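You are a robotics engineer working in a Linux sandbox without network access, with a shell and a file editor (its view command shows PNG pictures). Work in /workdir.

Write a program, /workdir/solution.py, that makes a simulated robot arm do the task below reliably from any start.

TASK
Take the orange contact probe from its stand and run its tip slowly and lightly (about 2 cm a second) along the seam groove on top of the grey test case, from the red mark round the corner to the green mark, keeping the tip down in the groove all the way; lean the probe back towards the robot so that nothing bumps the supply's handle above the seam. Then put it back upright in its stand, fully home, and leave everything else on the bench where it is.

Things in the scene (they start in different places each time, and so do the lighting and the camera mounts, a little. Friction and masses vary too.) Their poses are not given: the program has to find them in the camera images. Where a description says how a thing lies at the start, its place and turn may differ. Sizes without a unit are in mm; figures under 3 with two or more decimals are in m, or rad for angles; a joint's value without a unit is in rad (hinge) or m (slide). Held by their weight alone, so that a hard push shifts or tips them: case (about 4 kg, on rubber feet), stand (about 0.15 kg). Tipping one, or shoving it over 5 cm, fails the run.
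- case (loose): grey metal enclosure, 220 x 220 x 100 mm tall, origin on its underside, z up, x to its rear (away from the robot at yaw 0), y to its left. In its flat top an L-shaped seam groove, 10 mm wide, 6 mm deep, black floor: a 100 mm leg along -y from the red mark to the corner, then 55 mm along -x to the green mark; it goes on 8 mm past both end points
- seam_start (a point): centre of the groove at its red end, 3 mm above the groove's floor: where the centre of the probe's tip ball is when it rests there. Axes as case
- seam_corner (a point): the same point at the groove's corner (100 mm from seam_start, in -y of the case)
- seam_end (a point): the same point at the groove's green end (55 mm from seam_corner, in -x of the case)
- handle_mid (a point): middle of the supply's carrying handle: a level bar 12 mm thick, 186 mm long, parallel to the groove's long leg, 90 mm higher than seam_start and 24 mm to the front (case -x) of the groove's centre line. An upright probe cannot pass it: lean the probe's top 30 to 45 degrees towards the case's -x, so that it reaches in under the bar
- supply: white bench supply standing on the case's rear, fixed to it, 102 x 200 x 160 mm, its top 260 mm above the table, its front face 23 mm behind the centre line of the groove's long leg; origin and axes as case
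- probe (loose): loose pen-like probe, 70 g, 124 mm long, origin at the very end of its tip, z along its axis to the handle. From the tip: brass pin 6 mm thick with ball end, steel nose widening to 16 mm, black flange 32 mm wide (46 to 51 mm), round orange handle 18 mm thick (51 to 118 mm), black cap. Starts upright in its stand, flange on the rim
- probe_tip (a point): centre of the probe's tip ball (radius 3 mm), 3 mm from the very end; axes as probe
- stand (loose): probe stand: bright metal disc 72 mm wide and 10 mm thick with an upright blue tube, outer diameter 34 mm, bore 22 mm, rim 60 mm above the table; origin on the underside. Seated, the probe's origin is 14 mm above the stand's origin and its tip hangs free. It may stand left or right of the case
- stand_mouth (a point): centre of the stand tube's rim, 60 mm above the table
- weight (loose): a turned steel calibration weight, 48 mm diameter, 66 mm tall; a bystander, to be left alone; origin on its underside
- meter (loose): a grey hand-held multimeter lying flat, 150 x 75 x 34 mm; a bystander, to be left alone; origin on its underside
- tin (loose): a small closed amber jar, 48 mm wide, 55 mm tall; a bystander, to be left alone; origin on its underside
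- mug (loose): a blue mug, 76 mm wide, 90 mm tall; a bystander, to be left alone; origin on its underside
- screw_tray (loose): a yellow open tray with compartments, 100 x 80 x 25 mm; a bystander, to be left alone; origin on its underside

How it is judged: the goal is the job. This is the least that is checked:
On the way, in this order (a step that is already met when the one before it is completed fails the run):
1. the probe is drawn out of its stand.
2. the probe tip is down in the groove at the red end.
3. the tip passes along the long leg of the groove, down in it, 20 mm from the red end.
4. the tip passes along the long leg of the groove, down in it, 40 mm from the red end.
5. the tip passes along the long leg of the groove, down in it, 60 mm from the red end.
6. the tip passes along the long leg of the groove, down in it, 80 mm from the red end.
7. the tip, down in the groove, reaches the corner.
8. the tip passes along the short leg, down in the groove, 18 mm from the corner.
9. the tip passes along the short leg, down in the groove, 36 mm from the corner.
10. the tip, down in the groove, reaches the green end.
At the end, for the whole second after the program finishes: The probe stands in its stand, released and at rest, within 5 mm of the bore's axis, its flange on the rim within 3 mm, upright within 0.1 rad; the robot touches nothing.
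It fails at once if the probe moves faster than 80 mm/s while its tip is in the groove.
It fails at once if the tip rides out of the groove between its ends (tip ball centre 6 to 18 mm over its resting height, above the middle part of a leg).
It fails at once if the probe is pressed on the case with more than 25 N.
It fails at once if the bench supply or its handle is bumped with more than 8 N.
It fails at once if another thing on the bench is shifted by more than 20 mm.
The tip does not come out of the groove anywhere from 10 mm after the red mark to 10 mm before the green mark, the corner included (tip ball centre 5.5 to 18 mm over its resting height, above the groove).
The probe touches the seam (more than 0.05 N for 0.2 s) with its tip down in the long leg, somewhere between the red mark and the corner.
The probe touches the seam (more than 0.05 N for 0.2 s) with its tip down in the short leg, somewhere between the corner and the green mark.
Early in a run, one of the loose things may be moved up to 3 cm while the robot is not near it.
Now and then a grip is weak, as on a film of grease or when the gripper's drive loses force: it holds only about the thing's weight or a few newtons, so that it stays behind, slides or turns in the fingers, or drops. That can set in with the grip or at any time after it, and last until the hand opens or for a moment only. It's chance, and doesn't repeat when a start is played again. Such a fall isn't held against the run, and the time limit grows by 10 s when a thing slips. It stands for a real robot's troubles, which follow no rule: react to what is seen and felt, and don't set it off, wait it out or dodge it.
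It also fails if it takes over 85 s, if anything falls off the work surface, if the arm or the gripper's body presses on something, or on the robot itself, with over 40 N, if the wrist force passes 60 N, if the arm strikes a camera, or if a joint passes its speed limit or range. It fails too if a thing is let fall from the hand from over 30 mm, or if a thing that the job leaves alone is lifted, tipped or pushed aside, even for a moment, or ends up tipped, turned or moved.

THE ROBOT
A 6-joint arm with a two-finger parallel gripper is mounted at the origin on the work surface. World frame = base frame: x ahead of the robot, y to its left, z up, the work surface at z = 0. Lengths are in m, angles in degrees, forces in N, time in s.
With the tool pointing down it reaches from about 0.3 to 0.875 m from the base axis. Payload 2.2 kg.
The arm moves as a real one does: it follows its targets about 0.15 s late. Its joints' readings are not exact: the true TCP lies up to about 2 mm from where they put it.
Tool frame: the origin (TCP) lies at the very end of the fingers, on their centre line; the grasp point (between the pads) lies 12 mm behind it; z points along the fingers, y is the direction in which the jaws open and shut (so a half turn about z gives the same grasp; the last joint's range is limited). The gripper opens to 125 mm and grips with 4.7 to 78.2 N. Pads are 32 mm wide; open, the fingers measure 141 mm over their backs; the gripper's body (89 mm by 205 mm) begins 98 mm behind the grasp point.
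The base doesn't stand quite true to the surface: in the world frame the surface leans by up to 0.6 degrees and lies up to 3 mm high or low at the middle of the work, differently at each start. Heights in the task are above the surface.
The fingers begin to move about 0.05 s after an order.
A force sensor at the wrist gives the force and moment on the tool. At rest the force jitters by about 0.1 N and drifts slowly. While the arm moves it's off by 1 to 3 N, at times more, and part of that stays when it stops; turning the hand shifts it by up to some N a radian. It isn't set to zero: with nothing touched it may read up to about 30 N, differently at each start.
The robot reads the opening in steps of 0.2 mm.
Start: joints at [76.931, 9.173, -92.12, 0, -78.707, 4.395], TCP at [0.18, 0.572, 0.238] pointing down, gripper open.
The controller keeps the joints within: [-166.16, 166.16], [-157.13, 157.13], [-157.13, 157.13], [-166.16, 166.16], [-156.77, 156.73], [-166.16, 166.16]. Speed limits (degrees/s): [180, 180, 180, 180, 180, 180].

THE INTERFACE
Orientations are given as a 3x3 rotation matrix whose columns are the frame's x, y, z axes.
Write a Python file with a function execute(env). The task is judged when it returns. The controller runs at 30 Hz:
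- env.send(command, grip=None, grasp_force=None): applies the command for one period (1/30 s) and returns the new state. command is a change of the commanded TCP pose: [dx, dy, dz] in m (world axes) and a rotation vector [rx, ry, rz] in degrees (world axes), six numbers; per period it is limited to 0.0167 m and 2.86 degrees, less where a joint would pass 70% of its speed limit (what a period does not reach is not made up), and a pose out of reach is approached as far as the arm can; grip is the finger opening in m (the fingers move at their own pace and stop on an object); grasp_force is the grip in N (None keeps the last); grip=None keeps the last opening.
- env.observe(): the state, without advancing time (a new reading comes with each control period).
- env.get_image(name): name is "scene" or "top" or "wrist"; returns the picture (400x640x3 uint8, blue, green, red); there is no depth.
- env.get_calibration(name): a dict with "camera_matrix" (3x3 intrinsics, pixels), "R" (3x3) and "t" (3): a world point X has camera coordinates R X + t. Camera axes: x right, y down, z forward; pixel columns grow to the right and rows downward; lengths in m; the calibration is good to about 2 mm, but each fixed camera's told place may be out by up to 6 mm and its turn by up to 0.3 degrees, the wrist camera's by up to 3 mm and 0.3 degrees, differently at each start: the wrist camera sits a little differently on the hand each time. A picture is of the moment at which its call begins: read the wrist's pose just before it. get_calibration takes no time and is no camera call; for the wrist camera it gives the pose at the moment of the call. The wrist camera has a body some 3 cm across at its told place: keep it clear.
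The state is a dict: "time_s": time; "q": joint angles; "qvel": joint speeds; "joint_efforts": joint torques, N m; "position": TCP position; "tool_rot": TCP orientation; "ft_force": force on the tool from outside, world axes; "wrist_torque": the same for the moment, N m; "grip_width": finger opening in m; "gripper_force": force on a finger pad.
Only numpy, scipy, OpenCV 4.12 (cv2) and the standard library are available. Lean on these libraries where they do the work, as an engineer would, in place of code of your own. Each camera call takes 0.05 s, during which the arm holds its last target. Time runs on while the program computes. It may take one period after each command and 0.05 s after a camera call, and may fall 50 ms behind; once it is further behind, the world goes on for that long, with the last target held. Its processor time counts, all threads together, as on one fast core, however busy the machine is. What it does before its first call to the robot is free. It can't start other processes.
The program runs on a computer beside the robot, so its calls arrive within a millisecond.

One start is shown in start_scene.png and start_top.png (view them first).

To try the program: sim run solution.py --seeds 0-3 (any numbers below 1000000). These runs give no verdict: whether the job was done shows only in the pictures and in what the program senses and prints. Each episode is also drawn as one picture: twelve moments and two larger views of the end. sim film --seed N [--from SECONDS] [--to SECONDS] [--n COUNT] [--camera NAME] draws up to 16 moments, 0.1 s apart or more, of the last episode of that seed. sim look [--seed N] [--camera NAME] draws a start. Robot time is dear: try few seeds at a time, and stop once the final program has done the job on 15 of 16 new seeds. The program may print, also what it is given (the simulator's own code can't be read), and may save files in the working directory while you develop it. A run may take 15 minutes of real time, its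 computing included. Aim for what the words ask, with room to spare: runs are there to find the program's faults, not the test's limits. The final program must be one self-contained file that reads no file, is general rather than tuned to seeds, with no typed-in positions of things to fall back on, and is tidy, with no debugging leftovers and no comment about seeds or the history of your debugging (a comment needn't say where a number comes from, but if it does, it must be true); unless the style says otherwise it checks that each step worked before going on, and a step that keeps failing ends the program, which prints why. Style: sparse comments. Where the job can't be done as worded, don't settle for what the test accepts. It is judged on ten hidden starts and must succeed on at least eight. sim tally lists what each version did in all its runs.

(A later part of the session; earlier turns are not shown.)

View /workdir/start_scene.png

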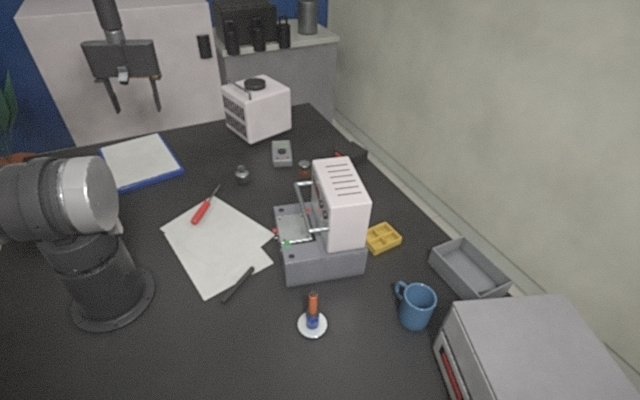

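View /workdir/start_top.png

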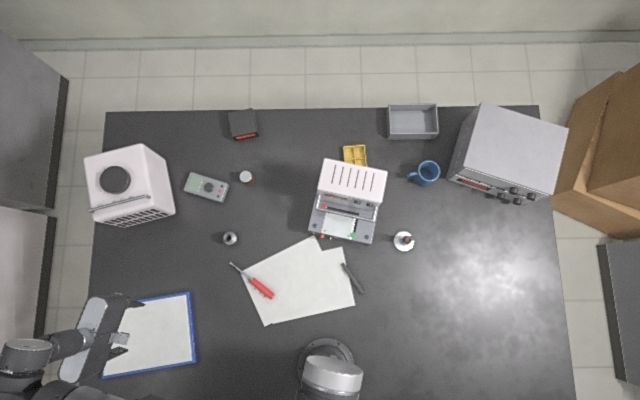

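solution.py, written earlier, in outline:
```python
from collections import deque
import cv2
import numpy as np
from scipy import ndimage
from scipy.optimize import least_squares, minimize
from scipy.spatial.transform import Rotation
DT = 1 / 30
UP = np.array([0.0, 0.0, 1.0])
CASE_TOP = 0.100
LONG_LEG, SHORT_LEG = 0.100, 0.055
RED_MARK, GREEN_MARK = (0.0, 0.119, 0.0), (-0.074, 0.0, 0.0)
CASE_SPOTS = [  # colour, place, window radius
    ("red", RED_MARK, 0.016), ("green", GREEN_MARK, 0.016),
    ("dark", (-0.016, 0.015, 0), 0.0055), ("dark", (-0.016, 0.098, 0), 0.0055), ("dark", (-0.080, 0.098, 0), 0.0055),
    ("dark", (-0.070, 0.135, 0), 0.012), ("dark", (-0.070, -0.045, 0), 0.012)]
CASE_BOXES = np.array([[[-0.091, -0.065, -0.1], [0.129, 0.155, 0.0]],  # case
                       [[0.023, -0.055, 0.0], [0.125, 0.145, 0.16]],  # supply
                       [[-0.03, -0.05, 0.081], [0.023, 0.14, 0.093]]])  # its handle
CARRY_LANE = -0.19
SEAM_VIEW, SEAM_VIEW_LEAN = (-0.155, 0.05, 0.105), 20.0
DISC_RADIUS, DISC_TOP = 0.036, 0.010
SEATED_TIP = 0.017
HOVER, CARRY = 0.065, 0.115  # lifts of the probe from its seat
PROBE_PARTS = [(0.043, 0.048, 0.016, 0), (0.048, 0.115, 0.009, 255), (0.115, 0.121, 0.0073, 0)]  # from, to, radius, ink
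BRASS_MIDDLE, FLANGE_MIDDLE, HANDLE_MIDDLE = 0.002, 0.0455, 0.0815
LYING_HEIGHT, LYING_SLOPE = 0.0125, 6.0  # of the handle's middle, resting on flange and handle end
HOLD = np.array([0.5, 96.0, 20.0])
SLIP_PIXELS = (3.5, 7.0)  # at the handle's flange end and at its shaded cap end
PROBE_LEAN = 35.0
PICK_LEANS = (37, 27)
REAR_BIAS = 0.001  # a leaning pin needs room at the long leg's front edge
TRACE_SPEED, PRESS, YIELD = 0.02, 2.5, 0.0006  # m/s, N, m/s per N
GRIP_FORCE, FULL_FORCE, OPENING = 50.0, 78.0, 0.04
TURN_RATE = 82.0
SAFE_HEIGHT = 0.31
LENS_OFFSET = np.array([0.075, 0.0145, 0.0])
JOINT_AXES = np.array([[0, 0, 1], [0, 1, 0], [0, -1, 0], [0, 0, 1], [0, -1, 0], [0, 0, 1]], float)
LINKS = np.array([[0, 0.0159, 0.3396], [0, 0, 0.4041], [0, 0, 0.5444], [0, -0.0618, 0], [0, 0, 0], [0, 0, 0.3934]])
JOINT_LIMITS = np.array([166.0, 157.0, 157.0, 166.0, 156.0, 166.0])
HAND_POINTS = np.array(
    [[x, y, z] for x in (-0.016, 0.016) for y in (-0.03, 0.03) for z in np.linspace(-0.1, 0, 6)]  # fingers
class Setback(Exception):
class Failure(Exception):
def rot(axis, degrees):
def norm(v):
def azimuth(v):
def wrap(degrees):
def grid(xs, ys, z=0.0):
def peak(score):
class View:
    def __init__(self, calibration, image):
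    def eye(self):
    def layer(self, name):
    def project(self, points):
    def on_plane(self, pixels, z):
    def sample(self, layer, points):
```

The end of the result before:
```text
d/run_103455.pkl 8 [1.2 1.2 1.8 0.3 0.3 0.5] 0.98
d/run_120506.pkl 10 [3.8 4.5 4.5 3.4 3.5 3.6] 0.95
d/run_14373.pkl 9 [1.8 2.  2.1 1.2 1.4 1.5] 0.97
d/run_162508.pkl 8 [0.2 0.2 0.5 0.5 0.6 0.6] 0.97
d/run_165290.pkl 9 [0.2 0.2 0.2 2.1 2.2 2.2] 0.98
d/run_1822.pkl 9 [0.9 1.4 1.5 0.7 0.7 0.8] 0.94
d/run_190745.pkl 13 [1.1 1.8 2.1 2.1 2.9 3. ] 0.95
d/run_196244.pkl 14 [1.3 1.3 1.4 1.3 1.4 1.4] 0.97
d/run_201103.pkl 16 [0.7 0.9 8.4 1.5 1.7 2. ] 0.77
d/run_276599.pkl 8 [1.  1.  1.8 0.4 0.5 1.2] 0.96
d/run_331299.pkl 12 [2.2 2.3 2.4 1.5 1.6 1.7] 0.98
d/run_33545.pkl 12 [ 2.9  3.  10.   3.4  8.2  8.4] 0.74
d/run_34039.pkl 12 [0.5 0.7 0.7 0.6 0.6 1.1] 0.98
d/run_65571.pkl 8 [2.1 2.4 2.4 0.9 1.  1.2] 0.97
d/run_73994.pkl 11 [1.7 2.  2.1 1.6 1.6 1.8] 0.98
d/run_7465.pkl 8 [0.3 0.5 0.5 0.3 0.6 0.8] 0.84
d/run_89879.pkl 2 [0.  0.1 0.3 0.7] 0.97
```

```bash
cd /workdir; sim run solution.py --seeds 102 | grep -v printed; sim run solution.py --seeds 200-207 | grep -v printed
```

```text
seed 102: ran (41.69 s, 0.06 s of it while the program computed)
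  peaks (forces smoothed over 0.04 s; joint_speed as a share of its limit): {'wrist_N': 6.1, 'joint_speed': 0.47}
    26.7 s: ran 100 mm along the groove, pressing 2.5 N, at most 4.5 N
    30.2 s: ran 57 mm along the groove, pressing 2.3 N, at most 3.6 N
    40.3 s: done: the seam is traced and the probe is back in its stand
seed 102 drawn, picture: /workdir/pics/film_50_102.png
1 run
seed 200: ran (41.31 s, 0.07 s of it while the program computed)
  peaks (forces smoothed over 0.04 s; joint_speed as a share of its limit): {'wrist_N': 5.71, 'joint_speed': 0.49}
    26.5 s: ran 100 mm along the groove, pressing 2.7 N, at most 5.2 N
    29.9 s: ran 56 mm along the groove, pressing 2.1 N, at most 2.7 N
    40.0 s: done: the seam is traced and the probe is back in its stand
seed 201: ran (41.71 s, 0.07 s of it while the program computed)
  peaks (forces smoothed over 0.04 s; joint_speed as a share of its limit): {'wrist_N': 6.25, 'joint_speed': 0.48}
    26.9 s: ran 100 mm along the groove, pressing 2.5 N, at most 4.9 N
    30.3 s: ran 56 mm along the groove, pressing 2.3 N, at most 3.1 N
    40.4 s: done: the seam is traced and the probe is back in its stand
seed 202: ran (42.91 s, 0.07 s of it while the program computed)
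  peaks (forces smoothed over 0.04 s; joint_speed as a share of its limit): {'wrist_N': 6.77, 'joint_speed': 0.49}
    27.9 s: ran 100 mm along the groove, pressing 2.7 N, at most 6.1 N
    31.4 s: ran 57 mm along the groove, pressing 2.4 N, at most 3.6 N
    41.6 s: done: the seam is traced and the probe is back in its stand
seed 203: ran (42.18 s, 0.07 s of it while the program computed)
  peaks (forces smoothed over 0.04 s; joint_speed as a share of its limit): {'wrist_N': 6.31, 'joint_speed': 0.48}
    26.8 s: ran 100 mm along the groove, pressing 2.7 N, at most 4.3 N
    30.3 s: ran 56 mm along the groove, pressing 2.3 N, at most 3.2 N
    40.8 s: done: the seam is traced and the probe is back in its stand
seed 204: ran (41.96 s, 0.06 s of it while the program computed)
  peaks (forces smoothed over 0.04 s; joint_speed as a share of its limit): {'wrist_N': 6.46, 'joint_speed': 0.48}
    26.8 s: ran 100 mm along the groove, pressing 2.5 N, at most 4.4 N
    30.2 s: ran 56 mm along the groove, pressing 2.2 N, at most 2.9 N
    40.6 s: done: the seam is traced and the probe is back in its stand
seed 205: ran (41.76 s, 0.09 s of it while the program computed)
  peaks (forces smoothed over 0.04 s; joint_speed as a share of its limit): {'wrist_N': 6.62, 'joint_speed': 0.49}
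    26.2 s: ran 100 mm along the groove, pressing 2.6 N, at most 4.1 N
    29.7 s: ran 56 mm along the groove, pressing 2.3 N, at most 3.0 N
    40.4 s: done: the seam is traced and the probe is back in its stand
seed 206: ran (49.08 s, 0.05 s of it while the program computed)
  peaks (forces smoothed over 0.04 s; joint_speed as a share of its limit): {'wrist_N': 6.24, 'joint_speed': 0.46}
    12.3 s: the probe slipped in the fingers
    34.8 s: ran 100 mm along the groove, pressing 3.3 N, at most 6.6 N
    38.3 s: ran 57 mm along the groove, pressing 2.2 N, at most 2.8 N
    47.7 s: done: the seam is traced and the probe is back in its stand
seed 207: ran (44.65 s, 0.05 s of it while the program computed)
  peaks (forces smoothed over 0.04 s; joint_speed as a share of its limit): {'wrist_N': 4.26, 'joint_speed': 0.46}
    29.7 s: ran 100 mm along the groove, pressing 2.6 N, at most 5.2 N
    33.2 s: ran 57 mm along the groove, pressing 2.5 N, at most 3.3 N
    43.3 s: done: the seam is traced and the probe is back in its stand
seed 200 drawn, picture: /workdir/pics/film_58_200.png
seed 201 drawn, picture: /workdir/pics/film_58_201.png
seed 202 drawn, picture: /workdir/pics/film_58_202.png
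seed 203 drawn, picture: /workdir/pics/film_58_203.png
seed 204 drawn, picture: /workdir/pics/film_58_204.png
seed 205 drawn, picture: /workdir/pics/film_58_205.png
seed 206 drawn, picture: /workdir/pics/film_58_206.png
seed 207 drawn, picture: /workdir/pics/film_58_207.png
8 run
```

```bash
cd /workdir; sim film --seed 206 --camera wrist --from 26.5 --to 39.5 --n 16; sim run solution.py --seeds 208-215 | grep -v printed
```

View /workdir/pics/film_58_206.png

```text
picture: /workdir/pics/part_1_206.png
seed 208: ran (43.64 s, 0.17 s of it while the program computed)
  peaks (forces smoothed over 0.04 s; joint_speed as a share of its limit): {'wrist_N': 6.41, 'joint_speed': 0.45}
    28.5 s: ran 100 mm along the groove, pressing 2.5 N, at most 4.2 N
    32.0 s: ran 56 mm along the groove, pressing 2.3 N, at most 3.0 N
    42.3 s: done: the seam is traced and the probe is back in its stand
seed 209: ran (42.45 s, 0.05 s of it while the program computed)
  peaks (forces smoothed over 0.04 s; joint_speed as a share of its limit): {'wrist_N': 6.22, 'joint_speed': 0.45}
    27.2 s: ran 100 mm along the groove, pressing 2.8 N, at most 5.0 N
    30.6 s: ran 56 mm along the groove, pressing 2.5 N, at most 3.1 N
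    41.1 s: done: the seam is traced and the probe is back in its stand
seed 210: ran (42.43 s, 0.07 s of it while the program computed)
  peaks (forces smoothed over 0.04 s; joint_speed as a share of its limit): {'wrist_N': 6.72, 'joint_speed': 0.45}
    27.6 s: ran 100 mm along the groove, pressing 2.8 N, at most 5.1 N
    31.1 s: ran 56 mm along the groove, pressing 2.4 N, at most 3.2 N
    41.1 s: done: the seam is traced and the probe is back in its stand
seed 211: ran (42.03 s)
  peaks (forces smoothed over 0.04 s; joint_speed as a share of its limit): {'wrist_N': 5.99, 'joint_speed': 0.48}
    27.0 s: ran 100 mm along the groove, pressing 2.6 N, at most 4.6 N
    30.4 s: ran 56 mm along the groove, pressing 2.3 N, at most 3.2 N
    40.7 s: done: the seam is traced and the probe is back in its stand
seed 212: ran (44.3 s, 0.07 s of it while the program computed)
  peaks (forces smoothed over 0.04 s; joint_speed as a share of its limit): {'wrist_N': 5.21, 'joint_speed': 0.45}
    29.1 s: ran 100 mm along the groove, pressing 2.8 N, at most 5.0 N
    32.5 s: ran 56 mm along the groove, pressing 2.2 N, at most 2.8 N
    43.0 s: done: the seam is traced and the probe is back in its stand
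seed 213: ran (42.26 s, 0.06 s of it while the program computed)
  peaks (forces smoothed over 0.04 s; joint_speed as a share of its limit): {'wrist_N': 5.67, 'joint_speed': 0.48}
    26.8 s: ran 100 mm along the groove, pressing 2.7 N, at most 5.1 N
    30.3 s: ran 57 mm along the groove, pressing 2.2 N, at most 2.9 N
    40.9 s: done: the seam is traced and the probe is back in its stand
seed 214: ran (43.65 s, 0.08 s of it while the program computed)
  peaks (forces smoothed over 0.04 s; joint_speed as a share of its limit): {'wrist_N': 7.0, 'joint_speed': 0.45}
    28.5 s: ran 100 mm along the groove, pressing 2.6 N, at most 5.1 N
    31.9 s: ran 56 mm along the groove, pressing 2.2 N, at most 3.1 N
    42.3 s: done: the seam is traced and the probe is back in its stand
seed 215: ran (41.19 s, 0.09 s of it while the program computed)
  peaks (forces smoothed over 0.04 s; joint_speed as a share of its limit): {'wrist_N': 6.19, 'joint_speed': 0.48}
    25.9 s: ran 100 mm along the groove, pressing 2.7 N, at most 4.8 N
    29.4 s: ran 57 mm along the groove, pressing 2.5 N, at most 3.2 N
    39.8 s: done: the seam is traced and the probe is back in its stand
seed 208 drawn, picture: /workdir/pics/film_66_208.png
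seed 209 drawn, picture: /workdir/pics/film_66_209.png
seed 210 drawn, picture: /workdir/pics/film_66_210.png
seed 211 drawn, picture: /workdir/pics/film_66_211.png
seed 212 drawn, picture: /workdir/pics/film_66_212.png
seed 213 drawn, picture: /workdir/pics/film_66_213.png
seed 214 drawn, picture: /workdir/pics/film_66_214.png
seed 215 drawn, picture: /workdir/pics/film_66_215.png
8 run
```

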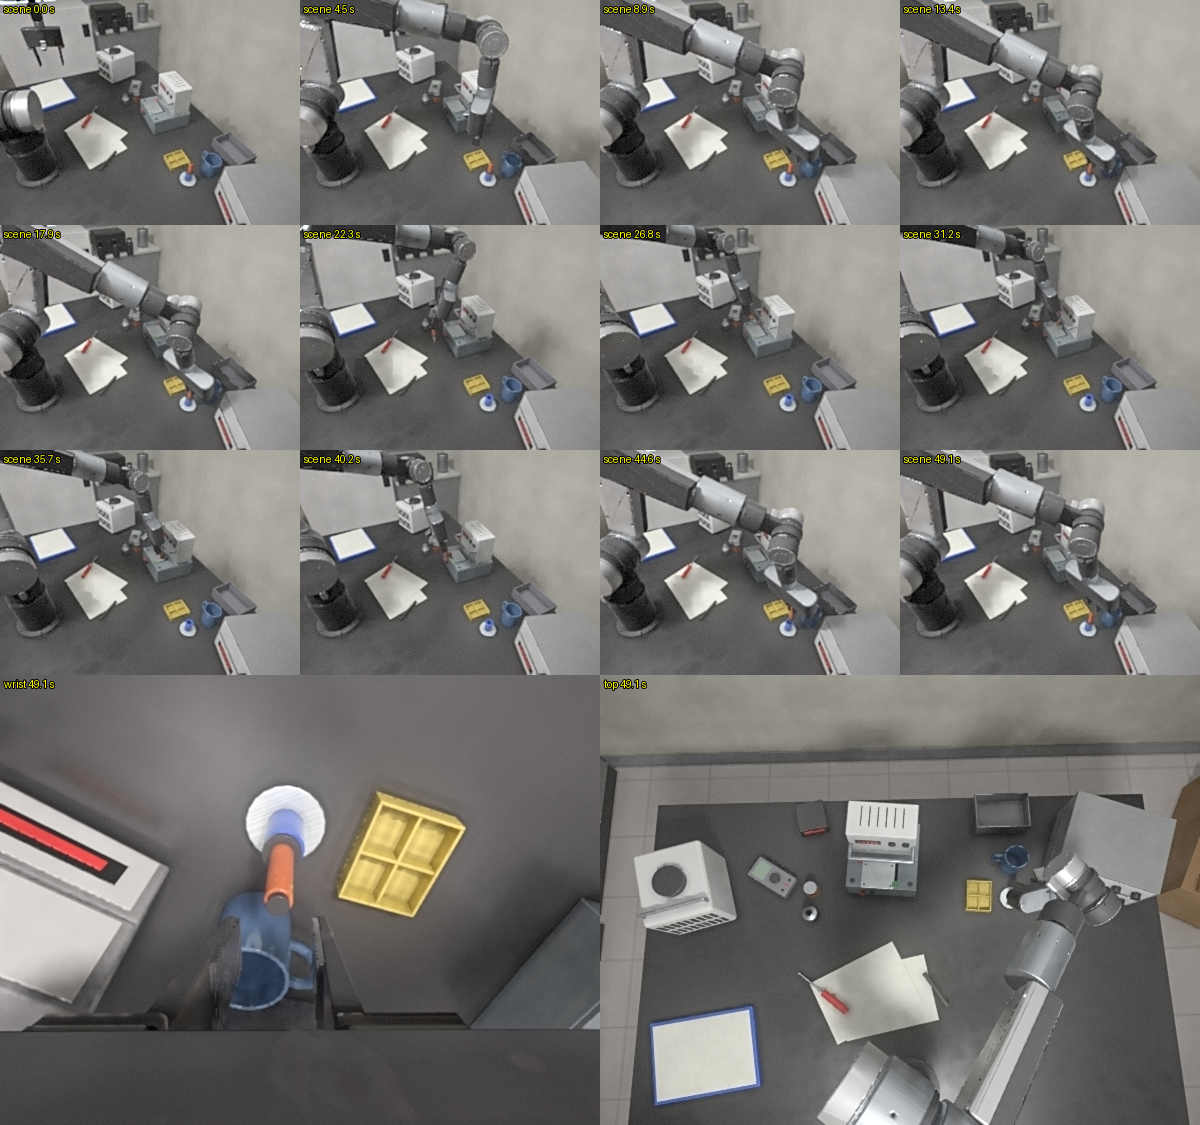

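```bash
cd /workdir; python3 -c "
import cv2,glob,numpy as np
I=[]
for s in range(200,216):
    im=cv2.imread(glob.glob(f'pics/film_*_{s}.png')[0]); I.append(np.hstack([im[750:950,200:380],np.vstack([cv2.resize(im[60:225,40:300],(158,100)),cv2.resize(im[510:675,940:1200],(158,100))])]))
cv2.imwrite('m.png',cv2.resize(np.vstack([np.hstack(I[k:k+4]) for k in range(0,16,4)]),None,fx=1.4,fy=1.4))"; sim tally | tail -8; wc -l solution.py; sed -n '/def land/,/def put_back/p' solution.py
```

View /workdir/pics/part_1_206.png

View /workdir/m.png

```text
version 13, drop.py: 1 runs, on seeds 8; peak wrist force 8 N, highest fall 236 mm, largest shift of a thing to be left alone 0 mm
version 14, drop.py: 1 runs, on seeds 8; peak wrist force 5 N, highest fall 0 mm, largest shift of a thing to be left alone 0 mm
version 15, drop.py: 1 runs, on seeds 1; peak wrist force 5 N, highest fall 118 mm, largest shift of a thing to be left alone 0 mm
version 16, drop.py: 1 runs, on seeds 13; peak wrist force 5 N, highest fall 93 mm, largest shift of a thing to be left alone 0 mm
version 17, drop.py: 1 runs, on seeds 9; peak wrist force 6 N, highest fall 0 mm, largest shift of a thing to be left alone 0 mm
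version 18, dev.py: 3 runs, on seeds 14-15,102; peak wrist force 7 N, highest fall 0 mm, largest shift of a thing to be left alone 0 mm
version 19, solution.py: 8 runs, on seeds 100-107; peak wrist force 7 N, highest fall 0 mm, largest shift of a thing to be left alone 0 mm
version 20, solution.py as it stands: 17 runs, on seeds 102,200-215; peak wrist force 7 N, highest fall 0 mm, largest shift of a thing to be left alone 0 mm
1054 solution.py
    def land(self):
        """Brings the tip down into the groove at the red end."""
        arm = self.arm
        carry = np.r_[self.on_case(CARRY_LANE, SEAM_VIEW[1], 0)[:2], self.over_seat(CARRY)[2], self.yaw, -HOLD[2]]
        arm.move(*self.route(carry), self.seam_view())
        arm.settle()
        self.find_seam()
        self.check_hold()

        def over_start(back, height, miss=0):
            point = self.on_case(REAR_BIAS - back, LONG_LEG, height - 0.003) - miss
            return tip_at(point, self.hold, self.yaw, PROBE_LEAN - self.hold[2])

        arm.move(over_start(0.03, 0.035), over_start(0, 0.010), speed=0.09)
        arm.settle()
        view = arm.look()
        _, miss = self.sight_tip(view, 7)
        if miss is None or norm(miss) > 0.0045 or arm.weak:
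            raise Setback("the probe is not held firmly enough to set it down")
        for point, pixel in find_spots(view, self.corner, self.yaw, CASE_SPOTS[:1]):
            self.corner += view.on_plane(pixel, self.corner[2]) - self.on_case(*point)

        arm.move(over_start(0, 0.010, miss))
        arm.wait(0.2)
        self.force_zero = arm.force()
        floor = over_start(0, 0)[2]
        touched = arm.lower(floor + 0.002, floor - 0.010, PRESS - 0.7, creep=0.0035)
        _, pressed_miss = self.sight_tip(arm.look(), 7)
        if not touched or arm.weak or (pressed_miss is not None and norm(pressed_miss - miss) > 0.003):
            raise Setback("the probe gave way at touch-down")
        if arm.pose[2] > floor + 0.004:
            raise Setback("the tip did not go down into the groove")

    def slide(self, dx, dy):
        """Runs the tip along a leg, holding a light pressure and yielding to the groove's walls."""
        arm = self.arm
        start, travel = arm.pose, rot("z", self.yaw) @ [dx, dy, 0]
        across = np.cross(UP, travel) / norm(travel)
        end = shifted(start, travel)
        side = rise = 0.0
        presses = []
        for pose in [*[start] * 3, *arm.path([end], TRACE_SPEED), *[end] * 3]:
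            force = arm.force(2) - self.force_zero
            presses.append(force[2])
            if norm(force) > 15:
                raise Setback("the tip jammed in the groove")
            push = force @ across
            side = np.clip(side + YIELD * DT * (push - np.clip(push, -0.5, 0.5)), -0.002, 0.002)
            # The bounds allow for the bench's slope, yet keep the tip down if the reading drifts or the grip gives.
            bound = 0.0008 + 0.012 * norm(pose[:3] - start[:3])
            rise = np.clip(rise + YIELD * DT * (force[2] - PRESS), -bound, bound)
            arm.step(shifted(pose, across * side + UP * rise))
        self.report(f"ran {norm(travel) * 1000:.0f} mm along the groove, pressing {np.mean(presses):.1f} N, at most {max(presses):.1f} N")

    def trace(self):
        self.slide(0, -LONG_LEG)
        remaining = SHORT_LEG + REAR_BIAS + 0.0005
        for _ in range(3):
            self.slide(-remaining, 0)
            self.traced = True
            if self.has_slipped():
                self.report("the probe moved in the fingers along the seam")
            tip, _ = self.sight_tip(self.arm.look(), 7)
            remaining = min(self.in_case(tip)[0] + SHORT_LEG, 0.012)
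            if remaining < 0.002:
                return
        self.traced = False
        raise Setback("the tip did not reach the green end")

    def put_back(self):
```

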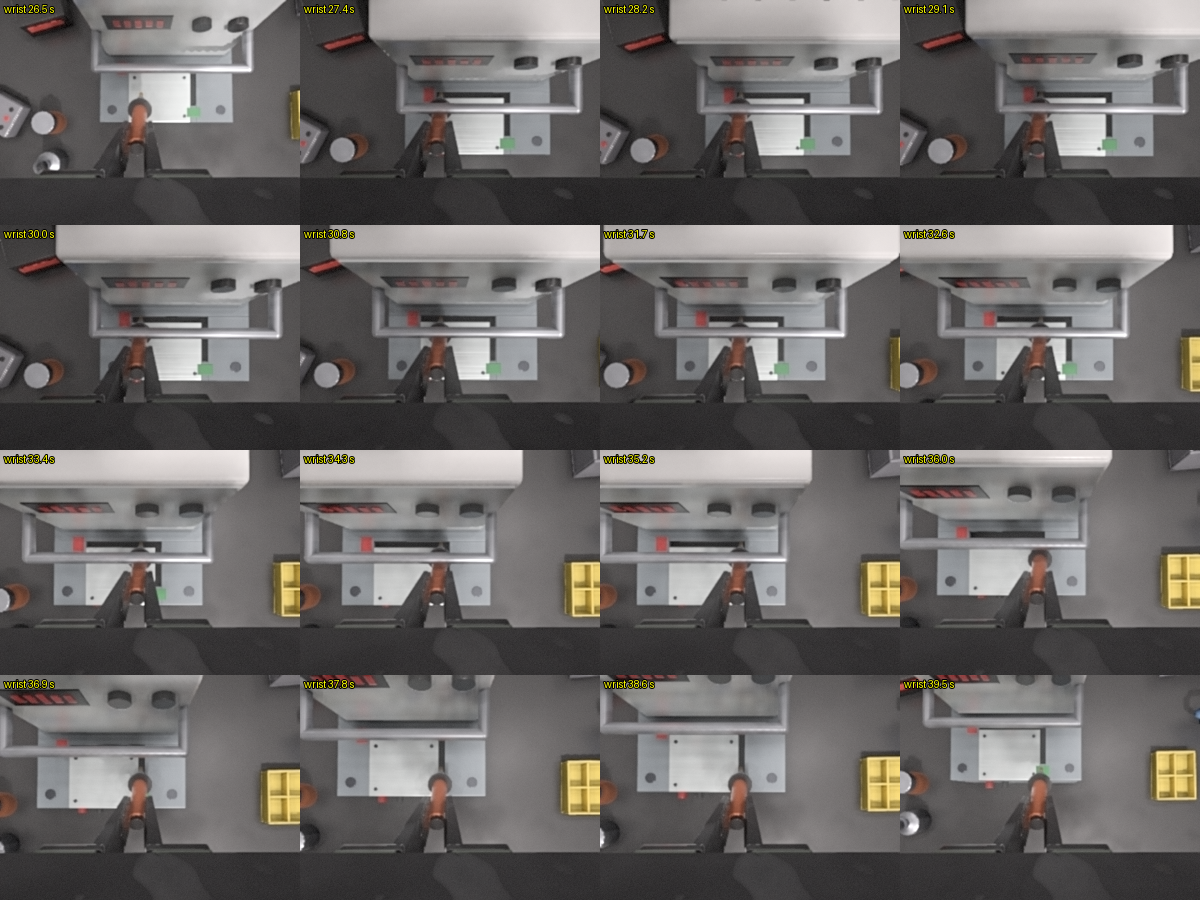

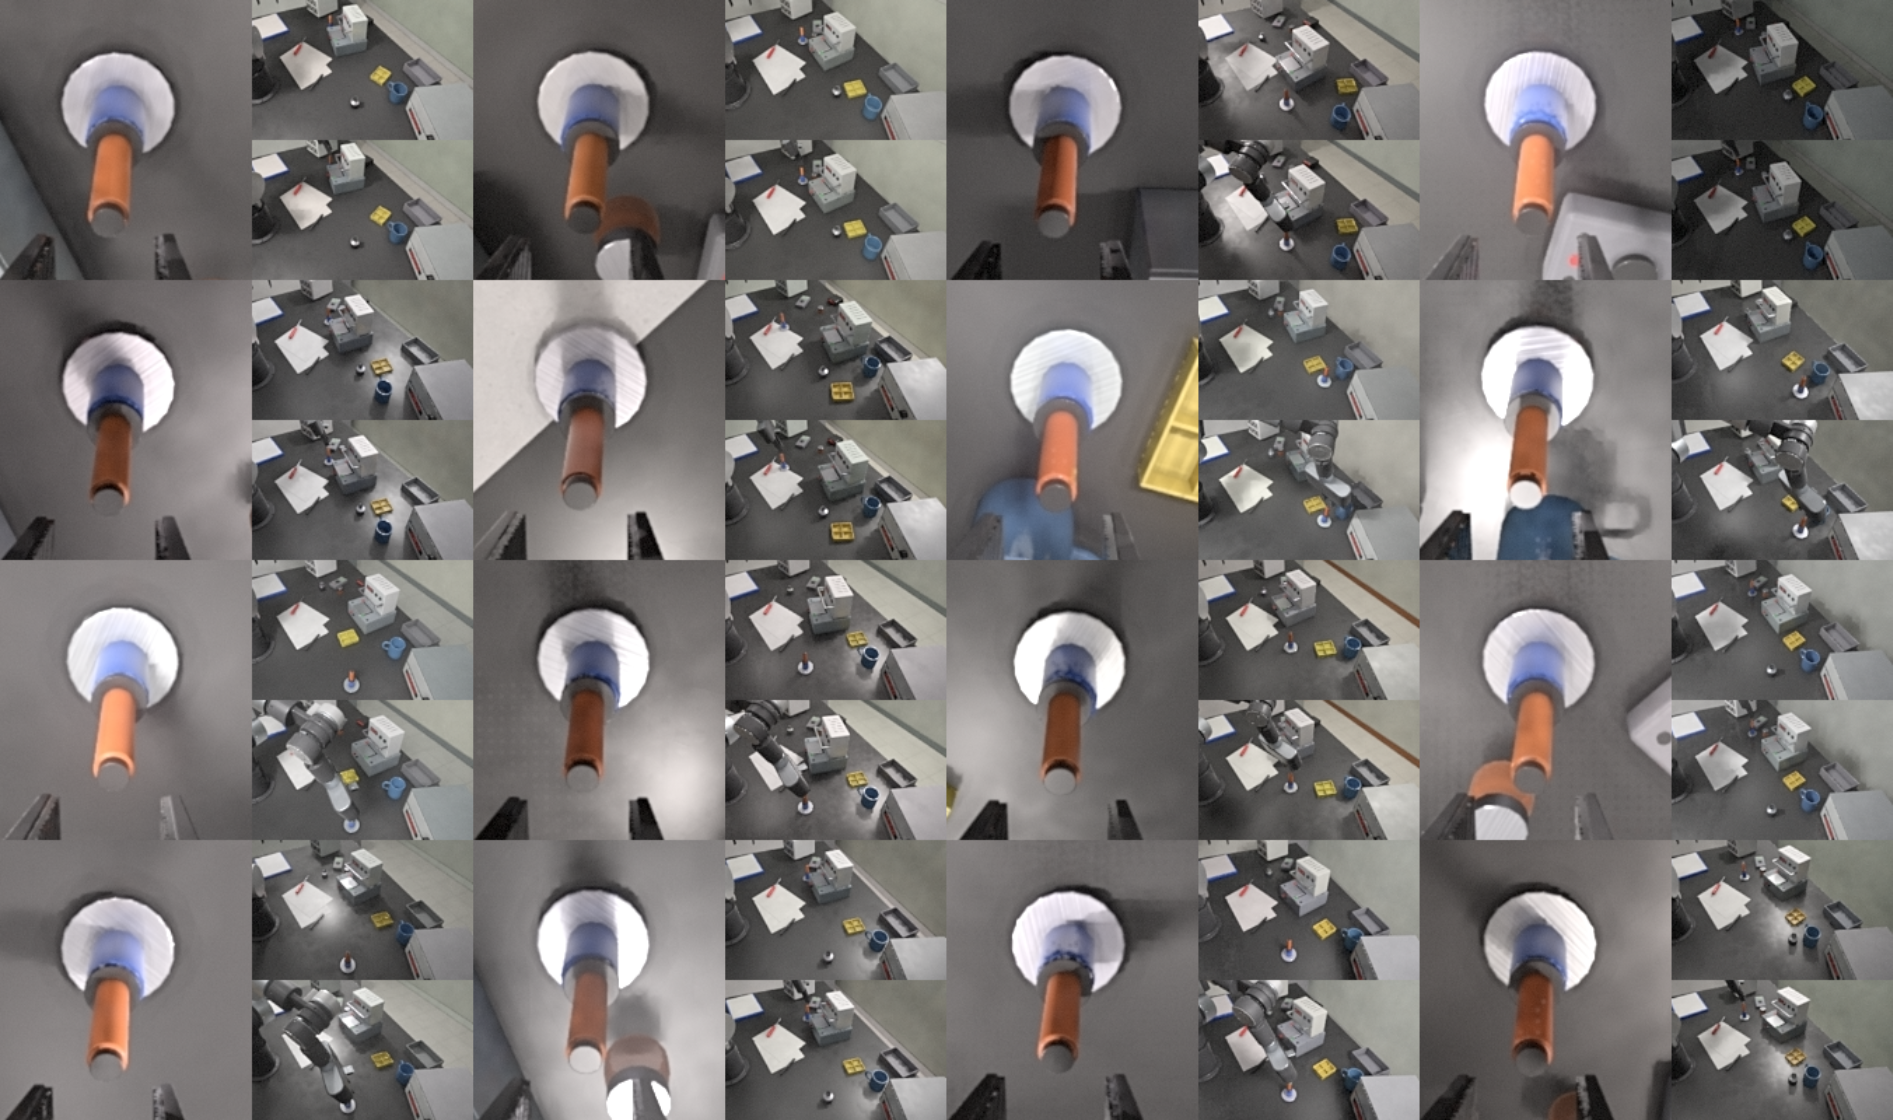

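```bash
cd /workdir; sim tally; grep -n -e 'open(' -e import solution.py | grep -v 'arm.open\|def open'
```

```text
versions 1-8: 22 runs
version 9, dev.py: 8 runs, on seeds 8-15; peak wrist force 6 N, highest fall 0 mm, largest shift of a thing to be left alone 0 mm
version 10, drop.py: 1 runs, on seeds 2; peak wrist force 5 N, highest fall 104 mm, largest shift of a thing to be left alone 0 mm
version 11, drop.py: 1 runs, on seeds 4; peak wrist force 49 N, highest fall 110 mm, largest shift of a thing to be left alone 0 mm
version 12, drop.py: 1 runs, on seeds 2; peak wrist force 7 N, highest fall 109 mm, largest shift of a thing to be left alone 0 mm
version 13, drop.py: 1 runs, on seeds 8; peak wrist force 8 N, highest fall 236 mm, largest shift of a thing to be left alone 0 mm
version 14, drop.py: 1 runs, on seeds 8; peak wrist force 5 N, highest fall 0 mm, largest shift of a thing to be left alone 0 mm
version 15, drop.py: 1 runs, on seeds 1; peak wrist force 5 N, highest fall 118 mm, largest shift of a thing to be left alone 0 mm
version 16, drop.py: 1 runs, on seeds 13; peak wrist force 5 N, highest fall 93 mm, largest shift of a thing to be left alone 0 mm
version 17, drop.py: 1 runs, on seeds 9; peak wrist force 6 N, highest fall 0 mm, largest shift of a thing to be left alone 0 mm
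version 18, dev.py: 3 runs, on seeds 14-15,102; peak wrist force 7 N, highest fall 0 mm, largest shift of a thing to be left alone 0 mm
version 19, solution.py: 8 runs, on seeds 100-107; peak wrist force 7 N, highest fall 0 mm, largest shift of a thing to be left alone 0 mm
version 20, solution.py as it stands: 17 runs, on seeds 102,200-215; peak wrist force 7 N, highest fall 0 mm, largest shift of a thing to be left alone 0 mm
2:from collections import deque
4:import cv2
5:import numpy as np
6:from scipy import ndimage
7:from scipy.optimize import least_squares, minimize
8:from scipy.spatial.transform import Rotation
```

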